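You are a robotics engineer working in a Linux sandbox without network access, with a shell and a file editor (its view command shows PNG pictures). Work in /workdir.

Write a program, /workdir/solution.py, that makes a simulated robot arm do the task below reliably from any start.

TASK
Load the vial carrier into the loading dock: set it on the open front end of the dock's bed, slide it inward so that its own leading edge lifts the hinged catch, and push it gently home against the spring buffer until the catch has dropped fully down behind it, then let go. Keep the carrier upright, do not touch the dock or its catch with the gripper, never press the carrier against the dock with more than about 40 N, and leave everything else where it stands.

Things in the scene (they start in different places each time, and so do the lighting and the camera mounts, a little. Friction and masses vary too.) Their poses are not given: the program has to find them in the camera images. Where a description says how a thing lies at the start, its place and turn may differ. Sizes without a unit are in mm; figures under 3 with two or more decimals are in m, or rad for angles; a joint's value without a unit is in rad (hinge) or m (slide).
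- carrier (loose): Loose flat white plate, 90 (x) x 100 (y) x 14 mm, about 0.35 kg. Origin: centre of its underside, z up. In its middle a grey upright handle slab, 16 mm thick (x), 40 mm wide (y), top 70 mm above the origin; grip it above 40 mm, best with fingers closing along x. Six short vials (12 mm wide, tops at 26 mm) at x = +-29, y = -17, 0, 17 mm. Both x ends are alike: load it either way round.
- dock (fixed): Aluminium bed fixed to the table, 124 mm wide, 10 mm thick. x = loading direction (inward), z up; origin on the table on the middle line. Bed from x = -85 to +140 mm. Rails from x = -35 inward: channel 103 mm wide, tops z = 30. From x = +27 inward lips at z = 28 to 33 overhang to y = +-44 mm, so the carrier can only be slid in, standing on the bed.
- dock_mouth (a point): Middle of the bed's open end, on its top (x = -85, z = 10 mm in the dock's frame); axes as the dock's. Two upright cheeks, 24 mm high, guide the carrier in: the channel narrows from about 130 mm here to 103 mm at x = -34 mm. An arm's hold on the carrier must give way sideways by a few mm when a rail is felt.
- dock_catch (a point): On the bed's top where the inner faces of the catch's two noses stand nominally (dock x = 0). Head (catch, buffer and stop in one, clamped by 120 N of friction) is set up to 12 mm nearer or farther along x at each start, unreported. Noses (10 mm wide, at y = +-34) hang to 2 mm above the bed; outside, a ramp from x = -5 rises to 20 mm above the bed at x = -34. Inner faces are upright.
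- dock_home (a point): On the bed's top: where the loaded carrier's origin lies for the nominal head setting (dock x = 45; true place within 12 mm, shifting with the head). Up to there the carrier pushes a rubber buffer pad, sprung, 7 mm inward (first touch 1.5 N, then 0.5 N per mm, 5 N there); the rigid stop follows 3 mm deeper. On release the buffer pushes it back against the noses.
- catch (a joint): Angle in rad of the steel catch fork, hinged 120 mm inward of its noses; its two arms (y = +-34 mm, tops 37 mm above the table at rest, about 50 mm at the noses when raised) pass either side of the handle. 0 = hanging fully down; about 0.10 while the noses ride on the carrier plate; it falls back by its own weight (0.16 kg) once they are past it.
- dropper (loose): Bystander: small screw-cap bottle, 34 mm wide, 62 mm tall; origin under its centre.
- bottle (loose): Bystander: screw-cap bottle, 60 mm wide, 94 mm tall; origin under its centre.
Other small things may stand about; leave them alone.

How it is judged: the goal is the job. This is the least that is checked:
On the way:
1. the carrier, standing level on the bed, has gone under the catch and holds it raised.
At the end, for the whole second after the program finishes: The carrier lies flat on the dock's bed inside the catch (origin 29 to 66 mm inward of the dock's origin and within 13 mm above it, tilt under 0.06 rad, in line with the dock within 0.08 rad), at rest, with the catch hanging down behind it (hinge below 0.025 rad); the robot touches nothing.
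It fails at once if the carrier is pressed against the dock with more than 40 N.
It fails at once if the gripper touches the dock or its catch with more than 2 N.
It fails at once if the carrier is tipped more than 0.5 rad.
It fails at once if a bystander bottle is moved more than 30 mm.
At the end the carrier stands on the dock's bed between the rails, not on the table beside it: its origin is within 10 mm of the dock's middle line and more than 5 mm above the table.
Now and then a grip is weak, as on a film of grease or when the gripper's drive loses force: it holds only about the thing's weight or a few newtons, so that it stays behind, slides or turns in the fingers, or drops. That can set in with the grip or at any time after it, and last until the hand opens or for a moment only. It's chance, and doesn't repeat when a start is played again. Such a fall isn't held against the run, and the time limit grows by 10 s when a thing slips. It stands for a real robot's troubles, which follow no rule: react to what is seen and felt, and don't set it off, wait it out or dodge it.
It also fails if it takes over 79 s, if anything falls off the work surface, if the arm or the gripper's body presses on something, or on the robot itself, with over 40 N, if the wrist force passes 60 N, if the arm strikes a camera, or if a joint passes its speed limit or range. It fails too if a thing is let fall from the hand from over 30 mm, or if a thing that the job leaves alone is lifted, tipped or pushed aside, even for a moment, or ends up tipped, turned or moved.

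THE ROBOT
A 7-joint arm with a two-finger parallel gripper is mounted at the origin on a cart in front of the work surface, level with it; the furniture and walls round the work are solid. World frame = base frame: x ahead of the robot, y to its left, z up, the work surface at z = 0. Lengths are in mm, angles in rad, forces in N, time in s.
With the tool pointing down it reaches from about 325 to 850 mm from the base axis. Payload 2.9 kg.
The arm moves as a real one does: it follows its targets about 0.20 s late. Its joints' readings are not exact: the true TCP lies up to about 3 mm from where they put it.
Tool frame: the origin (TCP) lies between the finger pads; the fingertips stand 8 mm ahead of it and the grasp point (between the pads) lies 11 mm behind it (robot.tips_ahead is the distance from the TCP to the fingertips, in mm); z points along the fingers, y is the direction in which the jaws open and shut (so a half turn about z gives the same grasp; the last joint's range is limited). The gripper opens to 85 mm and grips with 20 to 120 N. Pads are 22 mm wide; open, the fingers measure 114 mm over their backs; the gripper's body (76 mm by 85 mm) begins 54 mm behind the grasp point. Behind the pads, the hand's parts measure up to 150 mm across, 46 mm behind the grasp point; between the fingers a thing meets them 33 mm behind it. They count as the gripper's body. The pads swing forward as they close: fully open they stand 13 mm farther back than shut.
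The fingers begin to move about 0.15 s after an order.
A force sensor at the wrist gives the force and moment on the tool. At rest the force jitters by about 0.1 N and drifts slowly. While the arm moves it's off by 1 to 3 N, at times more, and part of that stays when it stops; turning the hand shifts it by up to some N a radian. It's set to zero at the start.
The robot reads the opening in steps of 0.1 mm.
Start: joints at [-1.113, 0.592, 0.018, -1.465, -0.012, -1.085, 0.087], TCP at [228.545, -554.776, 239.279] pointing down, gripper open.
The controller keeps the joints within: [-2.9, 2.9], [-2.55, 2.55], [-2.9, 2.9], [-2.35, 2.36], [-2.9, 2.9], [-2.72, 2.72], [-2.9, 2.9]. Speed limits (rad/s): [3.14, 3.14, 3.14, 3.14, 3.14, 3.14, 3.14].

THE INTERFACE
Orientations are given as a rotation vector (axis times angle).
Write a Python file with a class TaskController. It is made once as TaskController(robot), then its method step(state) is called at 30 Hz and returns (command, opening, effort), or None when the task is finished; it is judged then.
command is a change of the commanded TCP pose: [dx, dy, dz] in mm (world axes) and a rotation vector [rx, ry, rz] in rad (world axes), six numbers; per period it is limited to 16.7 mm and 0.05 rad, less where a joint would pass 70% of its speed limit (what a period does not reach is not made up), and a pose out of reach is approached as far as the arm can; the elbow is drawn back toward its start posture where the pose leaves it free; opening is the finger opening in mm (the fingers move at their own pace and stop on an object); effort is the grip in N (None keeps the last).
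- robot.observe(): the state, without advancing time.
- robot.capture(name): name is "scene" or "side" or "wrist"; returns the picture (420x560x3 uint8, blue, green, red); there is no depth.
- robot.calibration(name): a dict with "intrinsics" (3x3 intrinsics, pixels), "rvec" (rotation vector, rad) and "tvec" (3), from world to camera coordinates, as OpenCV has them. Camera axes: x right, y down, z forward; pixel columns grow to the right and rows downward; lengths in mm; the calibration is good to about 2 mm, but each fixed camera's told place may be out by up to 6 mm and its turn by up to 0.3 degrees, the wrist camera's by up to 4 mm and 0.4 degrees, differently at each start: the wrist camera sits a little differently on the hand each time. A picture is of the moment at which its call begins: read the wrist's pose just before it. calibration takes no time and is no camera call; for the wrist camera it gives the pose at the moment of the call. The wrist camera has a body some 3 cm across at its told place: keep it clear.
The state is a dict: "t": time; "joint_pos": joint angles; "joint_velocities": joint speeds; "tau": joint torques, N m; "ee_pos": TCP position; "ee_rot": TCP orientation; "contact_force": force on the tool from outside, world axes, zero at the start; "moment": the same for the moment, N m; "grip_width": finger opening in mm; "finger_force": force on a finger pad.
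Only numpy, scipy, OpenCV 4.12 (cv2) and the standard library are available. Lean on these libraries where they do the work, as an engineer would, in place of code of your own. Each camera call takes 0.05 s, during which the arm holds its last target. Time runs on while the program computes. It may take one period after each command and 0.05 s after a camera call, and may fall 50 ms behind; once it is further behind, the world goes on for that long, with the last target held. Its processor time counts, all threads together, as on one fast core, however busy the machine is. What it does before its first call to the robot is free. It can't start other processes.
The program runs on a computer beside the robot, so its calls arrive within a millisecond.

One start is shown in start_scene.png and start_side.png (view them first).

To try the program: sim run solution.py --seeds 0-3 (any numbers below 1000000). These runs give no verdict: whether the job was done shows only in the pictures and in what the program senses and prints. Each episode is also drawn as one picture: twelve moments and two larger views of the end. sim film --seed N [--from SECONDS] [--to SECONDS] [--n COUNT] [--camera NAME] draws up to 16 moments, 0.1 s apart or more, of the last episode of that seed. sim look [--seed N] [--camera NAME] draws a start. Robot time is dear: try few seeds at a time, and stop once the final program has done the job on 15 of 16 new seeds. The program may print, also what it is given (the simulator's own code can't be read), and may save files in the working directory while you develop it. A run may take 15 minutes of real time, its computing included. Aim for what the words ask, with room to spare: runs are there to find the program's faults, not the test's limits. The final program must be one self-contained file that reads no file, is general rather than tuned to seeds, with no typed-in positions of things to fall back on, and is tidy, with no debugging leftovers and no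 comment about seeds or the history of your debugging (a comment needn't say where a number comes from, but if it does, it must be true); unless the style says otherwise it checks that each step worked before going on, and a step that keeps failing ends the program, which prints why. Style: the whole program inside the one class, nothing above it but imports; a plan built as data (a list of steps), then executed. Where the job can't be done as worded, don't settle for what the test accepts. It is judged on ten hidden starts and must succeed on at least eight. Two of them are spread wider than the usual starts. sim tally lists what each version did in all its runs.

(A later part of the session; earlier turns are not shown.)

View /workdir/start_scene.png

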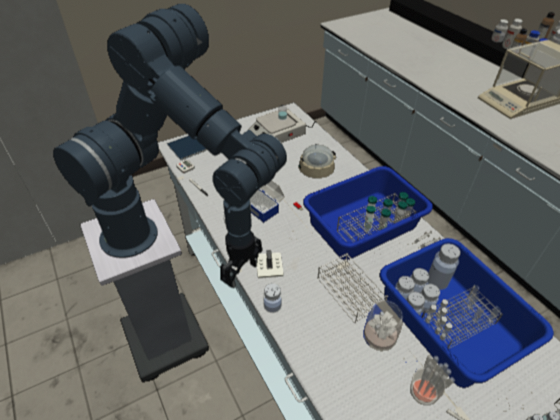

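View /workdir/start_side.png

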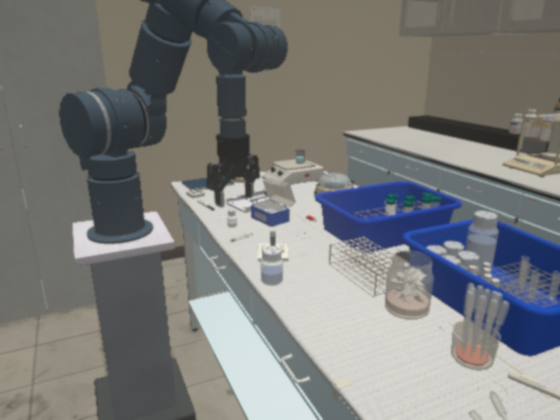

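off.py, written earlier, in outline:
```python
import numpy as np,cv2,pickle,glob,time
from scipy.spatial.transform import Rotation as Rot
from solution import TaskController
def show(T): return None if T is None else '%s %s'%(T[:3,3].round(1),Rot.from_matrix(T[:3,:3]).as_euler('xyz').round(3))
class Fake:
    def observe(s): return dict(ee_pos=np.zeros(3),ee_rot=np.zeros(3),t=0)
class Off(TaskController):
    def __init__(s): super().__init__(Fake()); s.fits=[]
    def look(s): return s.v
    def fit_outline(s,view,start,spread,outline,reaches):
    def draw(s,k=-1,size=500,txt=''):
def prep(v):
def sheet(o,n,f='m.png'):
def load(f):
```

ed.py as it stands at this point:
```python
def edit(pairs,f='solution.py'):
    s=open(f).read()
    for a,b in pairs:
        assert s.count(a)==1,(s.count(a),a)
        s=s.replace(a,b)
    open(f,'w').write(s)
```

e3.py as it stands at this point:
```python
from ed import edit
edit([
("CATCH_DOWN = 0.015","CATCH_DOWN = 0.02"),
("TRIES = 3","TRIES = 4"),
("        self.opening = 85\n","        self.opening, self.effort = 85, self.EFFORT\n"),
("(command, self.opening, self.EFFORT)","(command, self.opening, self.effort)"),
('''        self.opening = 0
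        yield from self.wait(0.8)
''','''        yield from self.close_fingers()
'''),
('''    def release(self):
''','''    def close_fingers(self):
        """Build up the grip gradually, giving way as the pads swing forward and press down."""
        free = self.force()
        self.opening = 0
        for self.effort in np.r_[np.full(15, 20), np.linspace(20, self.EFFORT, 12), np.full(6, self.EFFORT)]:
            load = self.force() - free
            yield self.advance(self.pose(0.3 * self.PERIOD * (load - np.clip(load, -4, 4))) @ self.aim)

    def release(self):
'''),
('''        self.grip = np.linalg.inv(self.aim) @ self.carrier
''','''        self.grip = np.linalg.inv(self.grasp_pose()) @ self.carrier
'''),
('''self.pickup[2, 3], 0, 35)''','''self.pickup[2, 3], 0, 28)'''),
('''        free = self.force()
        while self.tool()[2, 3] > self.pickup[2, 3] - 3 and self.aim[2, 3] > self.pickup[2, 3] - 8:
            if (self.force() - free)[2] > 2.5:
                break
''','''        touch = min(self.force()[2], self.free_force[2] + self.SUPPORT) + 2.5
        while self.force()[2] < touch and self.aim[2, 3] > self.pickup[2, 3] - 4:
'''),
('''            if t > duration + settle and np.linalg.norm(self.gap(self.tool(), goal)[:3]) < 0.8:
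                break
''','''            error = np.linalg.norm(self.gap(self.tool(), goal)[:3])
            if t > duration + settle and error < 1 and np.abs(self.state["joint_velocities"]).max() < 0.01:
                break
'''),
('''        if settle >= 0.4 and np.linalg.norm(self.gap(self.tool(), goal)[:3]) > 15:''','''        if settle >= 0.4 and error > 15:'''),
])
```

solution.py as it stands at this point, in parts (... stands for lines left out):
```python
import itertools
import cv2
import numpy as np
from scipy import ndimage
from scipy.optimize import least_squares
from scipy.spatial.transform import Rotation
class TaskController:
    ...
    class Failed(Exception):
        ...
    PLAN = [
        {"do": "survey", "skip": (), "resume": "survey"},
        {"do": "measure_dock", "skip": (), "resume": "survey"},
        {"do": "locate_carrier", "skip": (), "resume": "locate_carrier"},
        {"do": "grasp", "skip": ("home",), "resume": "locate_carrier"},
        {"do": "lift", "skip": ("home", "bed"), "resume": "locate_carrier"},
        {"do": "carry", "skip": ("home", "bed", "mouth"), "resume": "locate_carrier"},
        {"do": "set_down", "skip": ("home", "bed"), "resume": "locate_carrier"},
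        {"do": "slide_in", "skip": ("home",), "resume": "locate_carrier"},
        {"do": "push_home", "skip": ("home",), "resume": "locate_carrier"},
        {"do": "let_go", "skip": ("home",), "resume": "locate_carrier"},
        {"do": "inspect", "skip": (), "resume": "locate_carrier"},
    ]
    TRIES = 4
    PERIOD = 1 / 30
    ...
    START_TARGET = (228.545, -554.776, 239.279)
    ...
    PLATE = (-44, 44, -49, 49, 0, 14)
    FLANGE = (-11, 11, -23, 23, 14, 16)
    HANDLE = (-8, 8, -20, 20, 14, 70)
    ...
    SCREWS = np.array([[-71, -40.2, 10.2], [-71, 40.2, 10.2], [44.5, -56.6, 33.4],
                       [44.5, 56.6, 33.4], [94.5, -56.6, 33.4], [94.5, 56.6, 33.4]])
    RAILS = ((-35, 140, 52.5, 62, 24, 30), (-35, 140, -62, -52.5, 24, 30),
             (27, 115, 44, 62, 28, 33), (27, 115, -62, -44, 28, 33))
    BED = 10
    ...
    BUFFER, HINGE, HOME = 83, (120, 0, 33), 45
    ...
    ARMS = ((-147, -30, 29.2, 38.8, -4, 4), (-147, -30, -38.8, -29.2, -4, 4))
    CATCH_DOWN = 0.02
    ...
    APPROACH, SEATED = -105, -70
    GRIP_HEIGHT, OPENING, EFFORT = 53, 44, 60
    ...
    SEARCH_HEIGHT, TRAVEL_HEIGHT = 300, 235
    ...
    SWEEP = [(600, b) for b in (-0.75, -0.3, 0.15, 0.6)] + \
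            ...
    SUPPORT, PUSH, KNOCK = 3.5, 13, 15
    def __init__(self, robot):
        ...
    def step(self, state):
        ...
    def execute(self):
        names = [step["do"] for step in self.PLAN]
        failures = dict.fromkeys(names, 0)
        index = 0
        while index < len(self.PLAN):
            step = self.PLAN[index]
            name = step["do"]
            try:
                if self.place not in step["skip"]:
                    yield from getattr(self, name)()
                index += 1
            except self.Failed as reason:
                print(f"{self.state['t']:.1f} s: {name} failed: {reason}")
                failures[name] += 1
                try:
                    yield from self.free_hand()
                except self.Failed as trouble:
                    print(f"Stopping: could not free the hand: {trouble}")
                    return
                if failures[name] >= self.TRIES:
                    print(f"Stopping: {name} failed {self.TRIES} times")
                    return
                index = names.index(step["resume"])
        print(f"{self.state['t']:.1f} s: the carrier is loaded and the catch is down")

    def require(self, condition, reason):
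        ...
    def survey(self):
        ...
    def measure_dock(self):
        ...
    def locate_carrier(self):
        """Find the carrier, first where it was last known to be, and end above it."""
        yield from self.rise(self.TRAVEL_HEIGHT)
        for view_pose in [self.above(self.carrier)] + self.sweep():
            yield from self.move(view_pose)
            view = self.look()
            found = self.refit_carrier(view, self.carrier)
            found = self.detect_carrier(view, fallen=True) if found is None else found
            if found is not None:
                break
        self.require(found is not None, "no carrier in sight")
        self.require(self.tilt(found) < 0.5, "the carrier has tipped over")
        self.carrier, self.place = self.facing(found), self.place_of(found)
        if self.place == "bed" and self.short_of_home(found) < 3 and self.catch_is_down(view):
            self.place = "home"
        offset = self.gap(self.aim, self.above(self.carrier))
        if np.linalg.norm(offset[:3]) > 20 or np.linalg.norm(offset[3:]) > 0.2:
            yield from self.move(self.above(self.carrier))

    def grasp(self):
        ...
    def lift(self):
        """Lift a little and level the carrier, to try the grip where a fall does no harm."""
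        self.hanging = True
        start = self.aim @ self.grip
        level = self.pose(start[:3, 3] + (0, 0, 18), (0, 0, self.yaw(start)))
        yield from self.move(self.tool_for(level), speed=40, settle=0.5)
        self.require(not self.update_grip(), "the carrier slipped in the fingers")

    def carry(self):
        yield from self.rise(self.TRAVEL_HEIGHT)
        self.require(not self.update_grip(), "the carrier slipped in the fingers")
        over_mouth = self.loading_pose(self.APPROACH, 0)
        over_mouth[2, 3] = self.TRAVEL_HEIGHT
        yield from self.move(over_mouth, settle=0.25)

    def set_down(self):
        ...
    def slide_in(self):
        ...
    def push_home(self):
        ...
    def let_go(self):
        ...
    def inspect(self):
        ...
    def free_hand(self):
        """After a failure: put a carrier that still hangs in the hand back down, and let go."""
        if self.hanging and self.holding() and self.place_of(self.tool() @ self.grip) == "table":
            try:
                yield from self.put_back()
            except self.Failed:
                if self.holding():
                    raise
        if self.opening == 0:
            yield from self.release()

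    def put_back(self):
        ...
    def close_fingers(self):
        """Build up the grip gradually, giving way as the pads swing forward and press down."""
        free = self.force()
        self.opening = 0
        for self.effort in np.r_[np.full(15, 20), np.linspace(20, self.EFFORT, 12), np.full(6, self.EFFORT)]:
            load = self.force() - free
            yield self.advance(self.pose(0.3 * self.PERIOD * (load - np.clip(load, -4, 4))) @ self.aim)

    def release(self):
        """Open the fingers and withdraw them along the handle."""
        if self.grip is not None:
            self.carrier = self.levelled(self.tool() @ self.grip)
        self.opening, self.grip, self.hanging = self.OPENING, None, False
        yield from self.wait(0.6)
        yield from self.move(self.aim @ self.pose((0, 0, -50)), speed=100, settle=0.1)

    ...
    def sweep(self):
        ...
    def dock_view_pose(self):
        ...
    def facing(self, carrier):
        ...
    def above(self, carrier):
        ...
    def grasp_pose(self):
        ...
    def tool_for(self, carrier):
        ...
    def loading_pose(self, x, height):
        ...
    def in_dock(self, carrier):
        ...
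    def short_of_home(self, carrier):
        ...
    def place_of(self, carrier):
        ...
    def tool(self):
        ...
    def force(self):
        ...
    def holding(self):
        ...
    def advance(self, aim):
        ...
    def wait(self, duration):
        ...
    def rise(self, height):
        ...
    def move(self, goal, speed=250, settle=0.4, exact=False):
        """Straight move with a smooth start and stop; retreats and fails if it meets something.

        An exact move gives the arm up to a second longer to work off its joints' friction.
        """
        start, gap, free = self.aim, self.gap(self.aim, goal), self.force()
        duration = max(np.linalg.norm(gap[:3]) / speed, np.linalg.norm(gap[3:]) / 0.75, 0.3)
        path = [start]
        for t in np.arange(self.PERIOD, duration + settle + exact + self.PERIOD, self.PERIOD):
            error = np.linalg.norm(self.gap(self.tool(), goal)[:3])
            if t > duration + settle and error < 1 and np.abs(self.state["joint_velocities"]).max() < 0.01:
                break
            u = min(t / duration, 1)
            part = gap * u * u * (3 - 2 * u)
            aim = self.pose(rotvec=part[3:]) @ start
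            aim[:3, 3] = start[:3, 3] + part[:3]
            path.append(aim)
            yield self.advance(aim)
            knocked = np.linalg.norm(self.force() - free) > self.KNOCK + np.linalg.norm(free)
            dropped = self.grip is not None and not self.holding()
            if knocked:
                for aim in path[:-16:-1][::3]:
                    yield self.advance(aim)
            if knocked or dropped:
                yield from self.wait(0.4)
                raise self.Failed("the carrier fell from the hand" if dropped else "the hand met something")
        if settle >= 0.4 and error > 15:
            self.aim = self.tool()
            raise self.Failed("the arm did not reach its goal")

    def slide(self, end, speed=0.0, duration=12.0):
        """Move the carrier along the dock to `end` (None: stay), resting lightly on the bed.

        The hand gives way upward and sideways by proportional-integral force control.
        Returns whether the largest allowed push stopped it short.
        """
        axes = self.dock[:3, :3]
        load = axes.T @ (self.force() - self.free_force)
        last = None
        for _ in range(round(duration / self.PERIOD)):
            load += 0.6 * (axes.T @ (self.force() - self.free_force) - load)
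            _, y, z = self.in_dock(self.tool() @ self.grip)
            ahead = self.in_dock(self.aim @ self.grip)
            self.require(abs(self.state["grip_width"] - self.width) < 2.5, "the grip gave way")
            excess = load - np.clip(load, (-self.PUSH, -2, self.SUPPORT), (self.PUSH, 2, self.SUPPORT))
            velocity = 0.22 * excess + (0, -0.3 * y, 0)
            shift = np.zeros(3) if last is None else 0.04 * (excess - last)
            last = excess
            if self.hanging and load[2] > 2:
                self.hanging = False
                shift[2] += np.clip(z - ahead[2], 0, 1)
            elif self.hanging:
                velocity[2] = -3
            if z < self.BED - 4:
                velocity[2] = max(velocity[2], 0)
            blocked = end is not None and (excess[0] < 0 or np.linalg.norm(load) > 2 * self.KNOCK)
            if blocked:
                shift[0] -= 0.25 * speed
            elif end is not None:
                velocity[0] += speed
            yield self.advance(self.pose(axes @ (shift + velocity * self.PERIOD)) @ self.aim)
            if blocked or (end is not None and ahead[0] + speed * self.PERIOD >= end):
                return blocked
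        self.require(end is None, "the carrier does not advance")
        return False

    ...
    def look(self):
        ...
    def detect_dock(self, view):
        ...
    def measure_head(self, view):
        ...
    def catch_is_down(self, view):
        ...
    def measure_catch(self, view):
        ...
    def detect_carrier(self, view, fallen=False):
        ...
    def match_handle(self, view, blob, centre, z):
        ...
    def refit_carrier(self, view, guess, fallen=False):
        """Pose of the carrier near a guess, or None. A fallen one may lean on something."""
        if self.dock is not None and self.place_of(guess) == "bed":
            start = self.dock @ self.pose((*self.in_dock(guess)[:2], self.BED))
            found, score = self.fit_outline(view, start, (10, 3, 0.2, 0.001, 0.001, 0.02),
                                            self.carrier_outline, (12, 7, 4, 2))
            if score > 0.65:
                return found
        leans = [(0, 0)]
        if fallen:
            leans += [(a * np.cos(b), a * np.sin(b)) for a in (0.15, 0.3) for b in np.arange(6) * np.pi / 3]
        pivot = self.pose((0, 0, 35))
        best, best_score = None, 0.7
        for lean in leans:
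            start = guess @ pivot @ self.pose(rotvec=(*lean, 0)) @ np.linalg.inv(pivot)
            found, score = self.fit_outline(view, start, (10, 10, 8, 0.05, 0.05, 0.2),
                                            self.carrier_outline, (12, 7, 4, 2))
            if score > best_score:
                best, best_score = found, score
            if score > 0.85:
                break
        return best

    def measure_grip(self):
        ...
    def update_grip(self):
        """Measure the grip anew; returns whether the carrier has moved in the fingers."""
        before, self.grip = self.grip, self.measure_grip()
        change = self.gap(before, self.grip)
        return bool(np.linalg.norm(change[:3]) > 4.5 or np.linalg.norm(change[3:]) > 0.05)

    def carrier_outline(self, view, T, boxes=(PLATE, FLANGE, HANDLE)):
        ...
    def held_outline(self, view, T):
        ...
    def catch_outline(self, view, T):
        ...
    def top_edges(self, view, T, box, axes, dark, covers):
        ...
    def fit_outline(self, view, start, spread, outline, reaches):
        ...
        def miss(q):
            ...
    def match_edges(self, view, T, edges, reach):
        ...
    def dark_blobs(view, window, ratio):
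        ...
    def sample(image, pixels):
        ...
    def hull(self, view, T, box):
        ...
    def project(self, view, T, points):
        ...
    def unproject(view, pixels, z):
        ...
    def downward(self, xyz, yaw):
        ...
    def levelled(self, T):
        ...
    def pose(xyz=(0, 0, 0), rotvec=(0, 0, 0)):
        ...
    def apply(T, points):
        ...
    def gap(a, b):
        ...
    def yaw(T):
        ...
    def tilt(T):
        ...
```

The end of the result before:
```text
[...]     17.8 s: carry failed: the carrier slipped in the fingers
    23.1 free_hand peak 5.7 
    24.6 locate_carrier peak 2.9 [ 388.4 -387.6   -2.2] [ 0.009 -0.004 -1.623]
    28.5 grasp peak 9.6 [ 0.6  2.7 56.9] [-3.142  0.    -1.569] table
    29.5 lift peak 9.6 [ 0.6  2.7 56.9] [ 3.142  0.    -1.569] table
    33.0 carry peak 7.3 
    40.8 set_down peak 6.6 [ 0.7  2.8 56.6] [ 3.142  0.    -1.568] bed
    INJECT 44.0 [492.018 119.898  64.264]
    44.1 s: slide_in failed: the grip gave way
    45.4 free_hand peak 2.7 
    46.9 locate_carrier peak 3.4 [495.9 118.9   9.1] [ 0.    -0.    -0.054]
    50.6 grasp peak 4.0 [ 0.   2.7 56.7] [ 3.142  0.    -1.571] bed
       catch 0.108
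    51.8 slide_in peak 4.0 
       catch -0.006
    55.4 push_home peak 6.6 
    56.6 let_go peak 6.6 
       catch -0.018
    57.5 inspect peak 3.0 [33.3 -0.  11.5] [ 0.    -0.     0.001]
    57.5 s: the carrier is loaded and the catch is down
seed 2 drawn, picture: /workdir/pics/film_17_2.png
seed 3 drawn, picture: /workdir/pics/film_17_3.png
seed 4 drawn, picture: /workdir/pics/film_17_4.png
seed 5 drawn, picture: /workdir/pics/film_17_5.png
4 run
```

```bash
cd /workdir; cat > t11.py <<'E'
from off import *
import sys
o=[];S=Off()
for f in sys.argv[1:]:
    V,L=load(f)
    for v,c in V:
        restore(S,c);S.v=v
        if c['tag']=='locate_carrier' and c['state']['t']>15:
            t=time.process_time();n=len(S.fits)
            r=S.refit_carrier(v,S.carrier); r=S.detect_carrier(v,True) if r is None else r
            print('%.1f'%c['state']['t'],show(r),'%.2f'%(time.process_time()-t),[round(float(f[2]),2) for f in S.fits[n:]])
            o.append(cv2.convertScaleAbs(v['image'],alpha=1.3))
sheet(o,3)
E
python3 t11.py d/c_*
```

View /workdir/m.png

```text
23.9 [371.2 130.6  10.3] [0.016 0.015 0.755] 0.45 [0.26, 1.0]
25.6 [446.3 184.5   3.4] [ 0.007 -0.175 -0.145] 0.05 [1.0]
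21.0 None 0.40 [0.2]
23.2 None 0.27 [0.0]
25.0 None 1.80 [0.04, 0.24, 0.16, 0.17, 0.15, 0.15, 0.16, 0.15, 0.07, 0.11, 0.11, 0.18, 0.14, 0.15, 0.15, 0.15, 0.09, 0.14, 0.11, 0.16, 0.13, 0.1, 0.12, 0.05, 0.13, 0.13, 0.12, 0.13, 0.11, 0.08, 0.09, 0.09, 0.12, 0.08, 0.06, 0.07, 0.11, 0.1, 0.1, 0.12]
28.0 [ 434.3 -205.5    2.6] [0.002 0.016 0.372] 2.46 [0.0, 0.04, 0.11, 0.06, 0.1, 0.13, 0.12, 0.05, 0.11, 0.16, 0.15, 0.09, 0.12, 0.1, 0.13, 0.12, 0.13, 0.12, 0.12, 0.11, 0.11, 0.1, 0.1, 0.11, 0.1, 0.11, 0.09, 0.12, 0.12, 0.1, 0.1, 0.08, 0.12, 0.13, 0.1, 0.1, 0.11, 0.11, 0.1, 0.11, 0.72, 0.58, 0.7, 0.71, 0.71, 0.7, 0.73, 0.58, 0.71, 0.72, 0.75, 0.61, 0.51]
24.6 [ 388.4 -387.6   -2.2] [ 0.009 -0.004 -1.623] 0.04 [0.94]
46.9 [495.9 118.9   9.1] [ 0.    -0.    -0.054] 0.04 [0.97]
```

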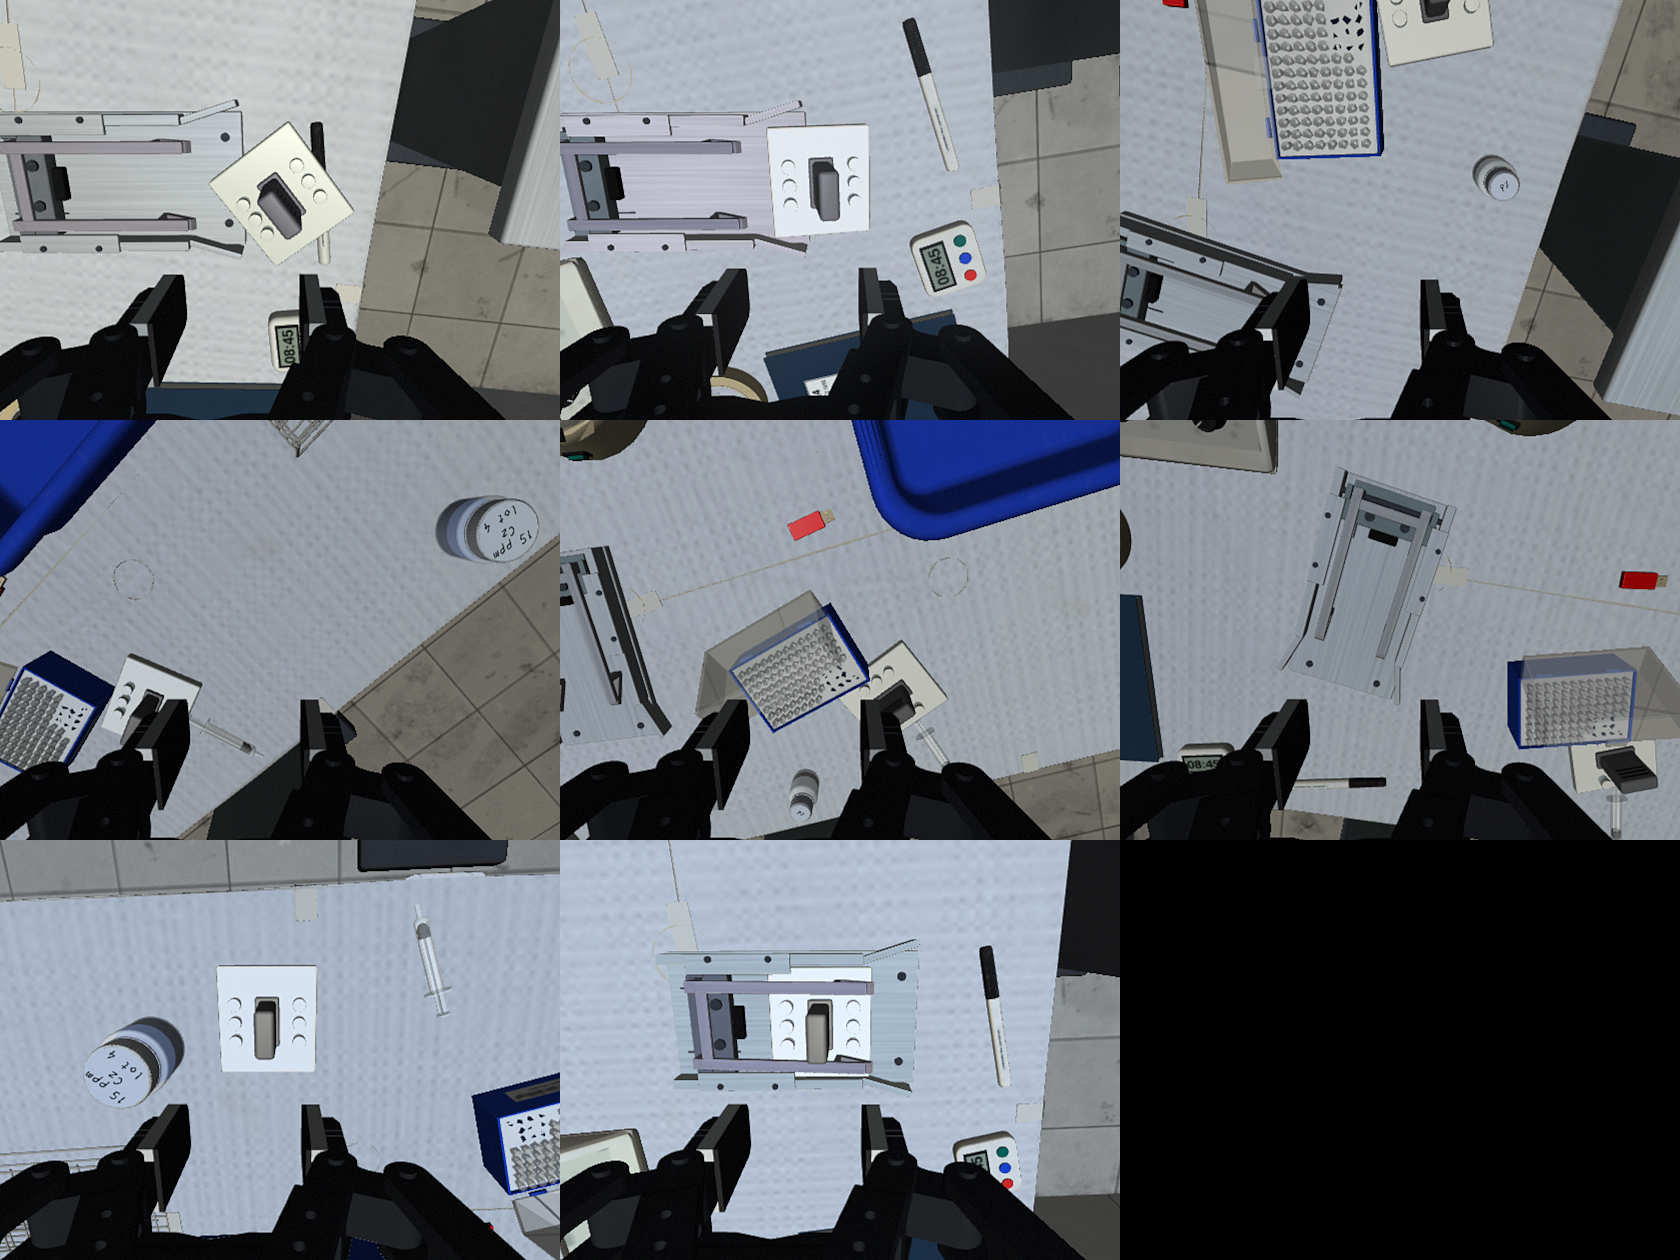

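```bash
cd /workdir; cat > e4.py <<'E'
from ed import edit
edit([
('''    SWEEP = [(600, b) for b in (-0.75, -0.3, 0.15, 0.6)] + \\
            [(720, b) for b in (0.4, 0.0, -0.4, -0.8)] + [(480, b) for b in (-0.7, -0.1, 0.5)]
''','''    SWEEP = ([(570, b) for b in (-0.75, -0.3, 0.15, 0.6)] + [(710, b) for b in (0.4, 0, -0.4, -0.8)]
             + [(430, b) for b in (-0.9, -0.3, 0.3)])
'''),
('''        for view_pose in [self.above(self.carrier)] + self.sweep():
            yield from self.move(view_pose)
''','''        self.opening = 85
        nearest = sorted(self.sweep(), key=lambda T: np.linalg.norm(T[:2, 3] - self.carrier[:2, 3]))
        for view_pose in [self.above(self.carrier)] + nearest:
            yield from self.move(view_pose)
'''),
('''        if self.grip is not None:
            self.carrier = self.levelled(self.tool() @ self.grip)
''','''        if self.holding():
            self.carrier = self.levelled(self.tool() @ self.grip)
'''),
('''            dropped = self.grip is not None and not self.holding()
''','''            dropped = self.grip is not None and not self.holding()
            if dropped:
                self.carrier = self.tool() @ self.grip
'''),
('''            self.require(abs(self.state["grip_width"] - self.width) < 2.5, "the grip gave way")
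''','''            self.require(abs(self.state["grip_width"] - self.width) < 2.5, "the grip gave way")
'''),
('''            _, y, z = self.in_dock(self.tool() @ self.grip)
''','''            self.carrier = self.tool() @ self.grip
            _, y, z = self.in_dock(self.carrier)
'''),
('''        for self.effort in np.r_[np.full(15, 20), np.linspace(20, self.EFFORT, 12), np.full(6, self.EFFORT)]:
''','''        for t in np.arange(0, 1.1, self.PERIOD):
            self.effort = np.interp(t, (0.5, 0.9), (20, self.EFFORT))
'''),
('''            if score > 0.85:
                break
''','''            if score > 0.85 or (lean == (0, 0) and score < 0.3):
                break
'''),
('''        """Measure the grip anew; returns whether the carrier has moved in the fingers."""''','''        """Measure the grip anew; returns whether it has lost its force or the carrier has moved."""'''),
('''        return bool(np.linalg.norm(change[:3]) > 4.5 or np.linalg.norm(change[3:]) > 0.05)
''','''        moved = np.linalg.norm(change[:3]) > 4.5 or np.linalg.norm(change[3:]) > 0.05
        return bool(moved or self.state["finger_force"] < self.EFFORT / 2)
'''),
('''        self.require(not self.update_grip(), "the carrier slipped in the fingers")

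    def carry''','''        self.require(not self.update_grip(), "the grip is slipping")

    def carry'''),
('"the carrier slipped in the fingers"','"the grip is slipping"'),
('''        print(f"{self.state['t']:.1f} s: the carrier is loaded and the catch is down")
''','''        print(f"{self.state['t']:.1f} s: the carrier is loaded and the catch is down")
'''),
])
E
python3 e4.py; sed -n 1,330p solution.py
```

```text
import itertools

import cv2
import numpy as np
from scipy import ndimage
from scipy.optimize import least_squares
from scipy.spatial.transform import Rotation


class TaskController:
    """Loads the vial carrier into the dock, guided by the wrist camera and the wrist force.

    Poses are 4x4 matrices in mm. Steps and motions are generators that yield one command per
    period. A step checks its own result and raises Failed if it did not work.
    """

    class Failed(Exception):
        """A step did not have the intended result."""

    # Each step: its method, the places of the carrier at which it is not needed, and the step
    # at which the plan resumes (after the hand has been freed) if it fails.
    PLAN = [
        {"do": "survey", "skip": (), "resume": "survey"},
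        {"do": "measure_dock", "skip": (), "resume": "survey"},
        {"do": "locate_carrier", "skip": (), "resume": "locate_carrier"},
        {"do": "grasp", "skip": ("home",), "resume": "locate_carrier"},
        {"do": "lift", "skip": ("home", "bed"), "resume": "locate_carrier"},
        {"do": "carry", "skip": ("home", "bed", "mouth"), "resume": "locate_carrier"},
        {"do": "set_down", "skip": ("home", "bed"), "resume": "locate_carrier"},
        {"do": "slide_in", "skip": ("home",), "resume": "locate_carrier"},
        {"do": "push_home", "skip": ("home",), "resume": "locate_carrier"},
        {"do": "let_go", "skip": ("home",), "resume": "locate_carrier"},
        {"do": "inspect", "skip": (), "resume": "locate_carrier"},
    ]
    TRIES = 4
    PERIOD = 1 / 30
    # The arm's target at the start. Commands add to it; the arm itself rests a few mm off it.
    START_TARGET = (228.545, -554.776, 239.279)

    # Boxes are (x0, x1, y0, y1, z0, z1). The plate's box is its top face inside the chamfer.
    PLATE = (-44, 44, -49, 49, 0, 14)
    FLANGE = (-11, 11, -23, 23, 14, 16)
    HANDLE = (-8, 8, -20, 20, 14, 70)
    # Dock frame: the screw heads, two on the bed and four on the lips, and the rails with lips.
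    SCREWS = np.array([[-71, -40.2, 10.2], [-71, 40.2, 10.2], [44.5, -56.6, 33.4],
                       [44.5, 56.6, 33.4], [94.5, -56.6, 33.4], [94.5, 56.6, 33.4]])
    RAILS = ((-35, 140, 52.5, 62, 24, 30), (-35, 140, -62, -52.5, 24, 30),
             (27, 115, 44, 62, 28, 33), (27, 115, -62, -44, 28, 33))
    BED = 10
    # Along the dock for the nominal head setting: the buffer's face, the hinge, the loaded carrier.
    BUFFER, HINGE, HOME = 83, (120, 0, 33), 45
    # Catch frame, origin on the hinge: the two arms.
    ARMS = ((-147, -30, 29.2, 38.8, -4, 4), (-147, -30, -38.8, -29.2, -4, 4))
    CATCH_DOWN = 0.02

    # Along the dock: where the carrier comes down clear of the catch, and where it stands alone.
    APPROACH, SEATED = -105, -70
    GRIP_HEIGHT, OPENING, EFFORT = 53, 44, 60
    # TCP heights: for searching, and for crossing the bench's clutter with the carrier in hand.
    SEARCH_HEIGHT, TRAVEL_HEIGHT = 300, 235
    # The search sweeps the reachable work surface: (distance, bearing) from the base axis.
    SWEEP = ([(570, b) for b in (-0.75, -0.3, 0.15, 0.6)] + [(710, b) for b in (0.4, 0, -0.4, -0.8)]
             + [(430, b) for b in (-0.9, -0.3, 0.3)])
    # Forces in N: borne by the bed while sliding, largest push, and what counts as a collision.
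    SUPPORT, PUSH, KNOCK = 3.5, 13, 15

    def __init__(self, robot):
        self.robot = robot
        self.state = robot.observe()
        self.aim = self.downward(self.START_TARGET, self.yaw(self.tool()))  # commanded tool pose
        self.opening, self.effort = 85, self.EFFORT
        self.dock = None
        self.head = 0.0             # shift of the dock's head along the dock
        self.carrier = None
        self.place = "table"        # "table", "mouth" (leaning on the open end), "bed" or "home"
        self.grip = None            # pose of the carrier in the tool frame
        self.off_centre = 0.0       # how far off the fingers' middle the camera sees a held handle
        self.width = None           # finger opening on the handle
        self.pickup = None          # tool pose at which the carrier was gripped
        self.hanging = False        # nothing but the hand bears the carrier
        self.free_force = None      # force reading with the carrier hanging
        self.program = self.execute()

    def step(self, state):
        self.state = state
        command = next(self.program, None)
        return None if command is None else (command, self.opening, self.effort)

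    def execute(self):
        names = [step["do"] for step in self.PLAN]
        failures = dict.fromkeys(names, 0)
        index = 0
        while index < len(self.PLAN):
            step = self.PLAN[index]
            name = step["do"]
            try:
                if self.place not in step["skip"]:
                    yield from getattr(self, name)()
                index += 1
            except self.Failed as reason:
                print(f"{self.state['t']:.1f} s: {name} failed: {reason}")
                failures[name] += 1
                try:
                    yield from self.free_hand()
                except self.Failed as trouble:
                    print(f"Stopping: could not free the hand: {trouble}")
                    return
                if failures[name] >= self.TRIES:
                    print(f"Stopping: {name} failed {self.TRIES} times")
                    return
                index = names.index(step["resume"])
        print(f"{self.state['t']:.1f} s: the carrier is loaded and the catch is down")

    def require(self, condition, reason):
        if not condition:
            raise self.Failed(reason)

    # ---------------------------------------------------------------- steps

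    def survey(self):
        """Sweep the bench until the carrier and the dock have both been seen."""
        carrier = dock = None
        for view_pose in self.sweep():
            yield from self.move(view_pose)
            view = self.look()
            carrier = self.detect_carrier(view) if carrier is None else carrier
            dock = self.detect_dock(view) if dock is None else dock
            if carrier is not None and dock is not None:
                self.dock = dock
                self.carrier = self.facing(carrier)
                return
        raise self.Failed("no carrier in sight" if carrier is None else "no dock in sight")

    def measure_dock(self):
        """Measure with the hand turned as for loading, so that the camera's errors cancel."""
        yield from self.move(self.dock_view_pose())
        view = self.look()
        dock = self.detect_dock(view)
        self.require(dock is not None, "the dock's screws were not found from close by")
        self.dock = dock
        self.head = self.measure_head(view)

    def locate_carrier(self):
        """Find the carrier, first where it was last known to be, and end above it."""
        yield from self.rise(self.TRAVEL_HEIGHT)
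        self.opening = 85
        nearest = sorted(self.sweep(), key=lambda T: np.linalg.norm(T[:2, 3] - self.carrier[:2, 3]))
        for view_pose in [self.above(self.carrier)] + nearest:
            yield from self.move(view_pose)
            view = self.look()
            found = self.refit_carrier(view, self.carrier)
            found = self.detect_carrier(view, fallen=True) if found is None else found
            if found is not None:
                break
        self.require(found is not None, "no carrier in sight")
        self.require(self.tilt(found) < 0.5, "the carrier has tipped over")
        self.carrier, self.place = self.facing(found), self.place_of(found)
        if self.place == "bed" and self.short_of_home(found) < 3 and self.catch_is_down(view):
            self.place = "home"
        offset = self.gap(self.aim, self.above(self.carrier))
        if np.linalg.norm(offset[:3]) > 20 or np.linalg.norm(offset[3:]) > 0.2:
            yield from self.move(self.above(self.carrier))

    def grasp(self):
        self.opening = self.OPENING
        yield from self.move(self.grasp_pose() @ self.pose((0, 0, -60)), speed=150)
        found = self.refit_carrier(self.look(), self.carrier)
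        self.require(found is not None, "the carrier is not under the hand")
        self.place = self.place_of(found)
        if self.place == "bed":
            found = self.dock @ self.pose((*self.in_dock(found)[:2], self.BED))
        self.carrier = self.levelled(found)
        yield from self.move(self.grasp_pose(), speed=60, exact=True)
        self.free_force = self.force() - (0, 0, self.SUPPORT)
        yield from self.close_fingers()
        self.width = self.state["grip_width"]
        self.require(12 < self.width < 19, f"the fingers closed to {self.width:.1f} mm")
        self.pickup = self.aim
        self.grip = np.linalg.inv(self.grasp_pose()) @ self.carrier
        if self.place != "bed":
            self.grip = self.measure_grip()
            self.off_centre = self.grip[1, 3]

    def lift(self):
        """Lift a little and level the carrier, to try the grip where a fall does no harm."""
        self.hanging = True
        start = self.aim @ self.grip
        level = self.pose(start[:3, 3] + (0, 0, 18), (0, 0, self.yaw(start)))
        yield from self.move(self.tool_for(level), speed=40, settle=0.5)
        self.require(not self.update_grip(), "the grip is slipping")

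    def carry(self):
        yield from self.rise(self.TRAVEL_HEIGHT)
        self.require(not self.update_grip(), "the grip is slipping")
        over_mouth = self.loading_pose(self.APPROACH, 0)
        over_mouth[2, 3] = self.TRAVEL_HEIGHT
        yield from self.move(over_mouth, settle=0.25)

    def set_down(self):
        """Lower in stages, checking the grip, then land on the bed while already moving inward.

        Landing on the move keeps the friction of a reversing joint from pressing on the bed.
        """
        slipped = self.update_grip()
        for height, speed in ((34, 150), (8, 30)):
            yield from self.move(self.loading_pose(self.APPROACH, height), speed, settle=0.55)
            slipped |= self.update_grip()
        yield from self.move(self.loading_pose(self.APPROACH, 4.5), speed=10, exact=True)
        self.free_force = self.force()
        pushed = yield from self.slide(self.SEATED, speed=12)
        self.require(not pushed, "the carrier is blocked at the dock's mouth")
        self.require(not self.hanging, "the bed was not felt")
        self.place = "bed"
        self.require(not slipped, "the carrier slipped on the way and needs a fresh grip")

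    def slide_in(self):
        """Slide under the catch, to just short of the buffer."""
        if self.short_of_home(self.aim @ self.grip) > 14:
            pushed = yield from self.slide(self.HOME + self.head - 14, speed=22)
            self.require(not pushed, "the carrier jammed in the channel")
            yield from self.slide(None, duration=0.3)
            self.require(not self.catch_is_down(self.look()), "the carrier has not raised the catch")

    def push_home(self):
        """Push into the buffer, a little deeper each time, until the catch is seen to be down."""
        for extra in (1.5, 3, 5):
            pushed = yield from self.slide(self.HOME + self.head + extra, speed=5)
            yield from self.slide(None, duration=0.6)
            if self.catch_is_down(self.look()):
                return
            if pushed:
                break
        raise self.Failed("the catch has not dropped")

    def let_go(self):
        yield from self.release()
        self.require(self.state["grip_width"] > self.OPENING - 5, "the fingers did not open")

    def inspect(self):
        """With the hand clear, check that the carrier lies home behind the closed catch."""
        yield from self.move(self.dock_view_pose(), speed=150)
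        view = self.look()
        found = self.refit_carrier(view, self.carrier)
        self.require(found is not None, "the carrier is not seen in the dock")
        self.carrier = found
        short = self.short_of_home(found)
        self.require(self.place_of(found) == "bed" and abs(short) < 4,
                     f"the carrier does not lie home ({short:.1f} mm short)")
        self.require(self.catch_is_down(view), "the catch is not down")

    def free_hand(self):
        """After a failure: put a carrier that still hangs in the hand back down, and let go."""
        if self.hanging and self.holding() and self.place_of(self.tool() @ self.grip) == "table":
            try:
                yield from self.put_back()
            except self.Failed:
                if self.holding():
                    raise
        if self.opening == 0:
            yield from self.release()

    def put_back(self):
        """Return to where the carrier was gripped and feel for what it stood on."""
        if np.linalg.norm(self.gap(self.aim, self.pickup)[:2]) > 60:
            yield from self.rise(self.TRAVEL_HEIGHT)
            yield from self.move(self.pose((0, 0, self.TRAVEL_HEIGHT - self.pickup[2, 3])) @ self.pickup)
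        height = np.clip(self.aim[2, 3] - self.pickup[2, 3], 0, 28)
        yield from self.move(self.pose((0, 0, height)) @ self.pickup, speed=150, settle=0.6)
        touch = min(self.force()[2], self.free_force[2] + self.SUPPORT) + 2.5
        while self.force()[2] < touch and self.aim[2, 3] > self.pickup[2, 3] - 4:
            yield self.advance(self.pose((0, 0, -10 * self.PERIOD)) @ self.aim)
        yield self.advance(self.pose((0, 0, self.tool()[2, 3] - self.aim[2, 3])) @ self.aim)

    def close_fingers(self):
        """Build up the grip gradually, giving way as the pads swing forward and press down."""
        free = self.force()
        self.opening = 0
        for t in np.arange(0, 1.1, self.PERIOD):
            self.effort = np.interp(t, (0.5, 0.9), (20, self.EFFORT))
            load = self.force() - free
            yield self.advance(self.pose(0.3 * self.PERIOD * (load - np.clip(load, -4, 4))) @ self.aim)

    def release(self):
        """Open the fingers and withdraw them along the handle."""
        if self.holding():
            self.carrier = self.levelled(self.tool() @ self.grip)
        self.opening, self.grip, self.hanging = self.OPENING, None, False
        yield from self.wait(0.6)
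        yield from self.move(self.aim @ self.pose((0, 0, -50)), speed=100, settle=0.1)

    # ---------------------------------------------------------------- poses of the task

    def sweep(self):
        return [self.downward((r * np.cos(b), r * np.sin(b), self.SEARCH_HEIGHT), b)
                for r, b in self.SWEEP]

    def dock_view_pose(self):
        x, y, _ = self.apply(self.dock, (10, 15, 0))
        return self.downward((x, y, 170), self.yaw(self.dock) - np.pi / 2)

    def facing(self, carrier):
        """Of the carrier's two like poses, the nearer to the dock's that the last joint allows."""
        wanted = self.yaw(self.dock)
        if self.place_of(carrier) == "table":
            wanted = max(wanted, np.arctan2(carrier[1, 3], carrier[0, 3]) + 0.6)
        if np.cos(self.yaw(carrier) - wanted) < 0:
            return carrier @ self.pose(rotvec=(0, 0, np.pi))
        return carrier

    def above(self, carrier):
        return self.downward((*carrier[:2, 3], self.TRAVEL_HEIGHT), self.yaw(carrier) - np.pi / 2)

    def grasp_pose(self):
        """The dock's measured height, truly zero, is the camera's error in height."""
        carrier = self.pose((0, 0, -self.dock[2, 3])) @ self.levelled(self.carrier)
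        return carrier @ self.downward((self.off_centre, 0, self.GRIP_HEIGHT), -np.pi / 2)

    def tool_for(self, carrier):
        return carrier @ np.linalg.inv(self.grip)

    def loading_pose(self, x, height):
        return self.tool_for(self.dock @ self.pose((x, 0, self.BED + height)))

    def in_dock(self, carrier):
        return (np.linalg.inv(self.dock) @ carrier)[:3, 3]

    def short_of_home(self, carrier):
        return self.HOME + self.head - self.in_dock(carrier)[0]

    def place_of(self, carrier):
```

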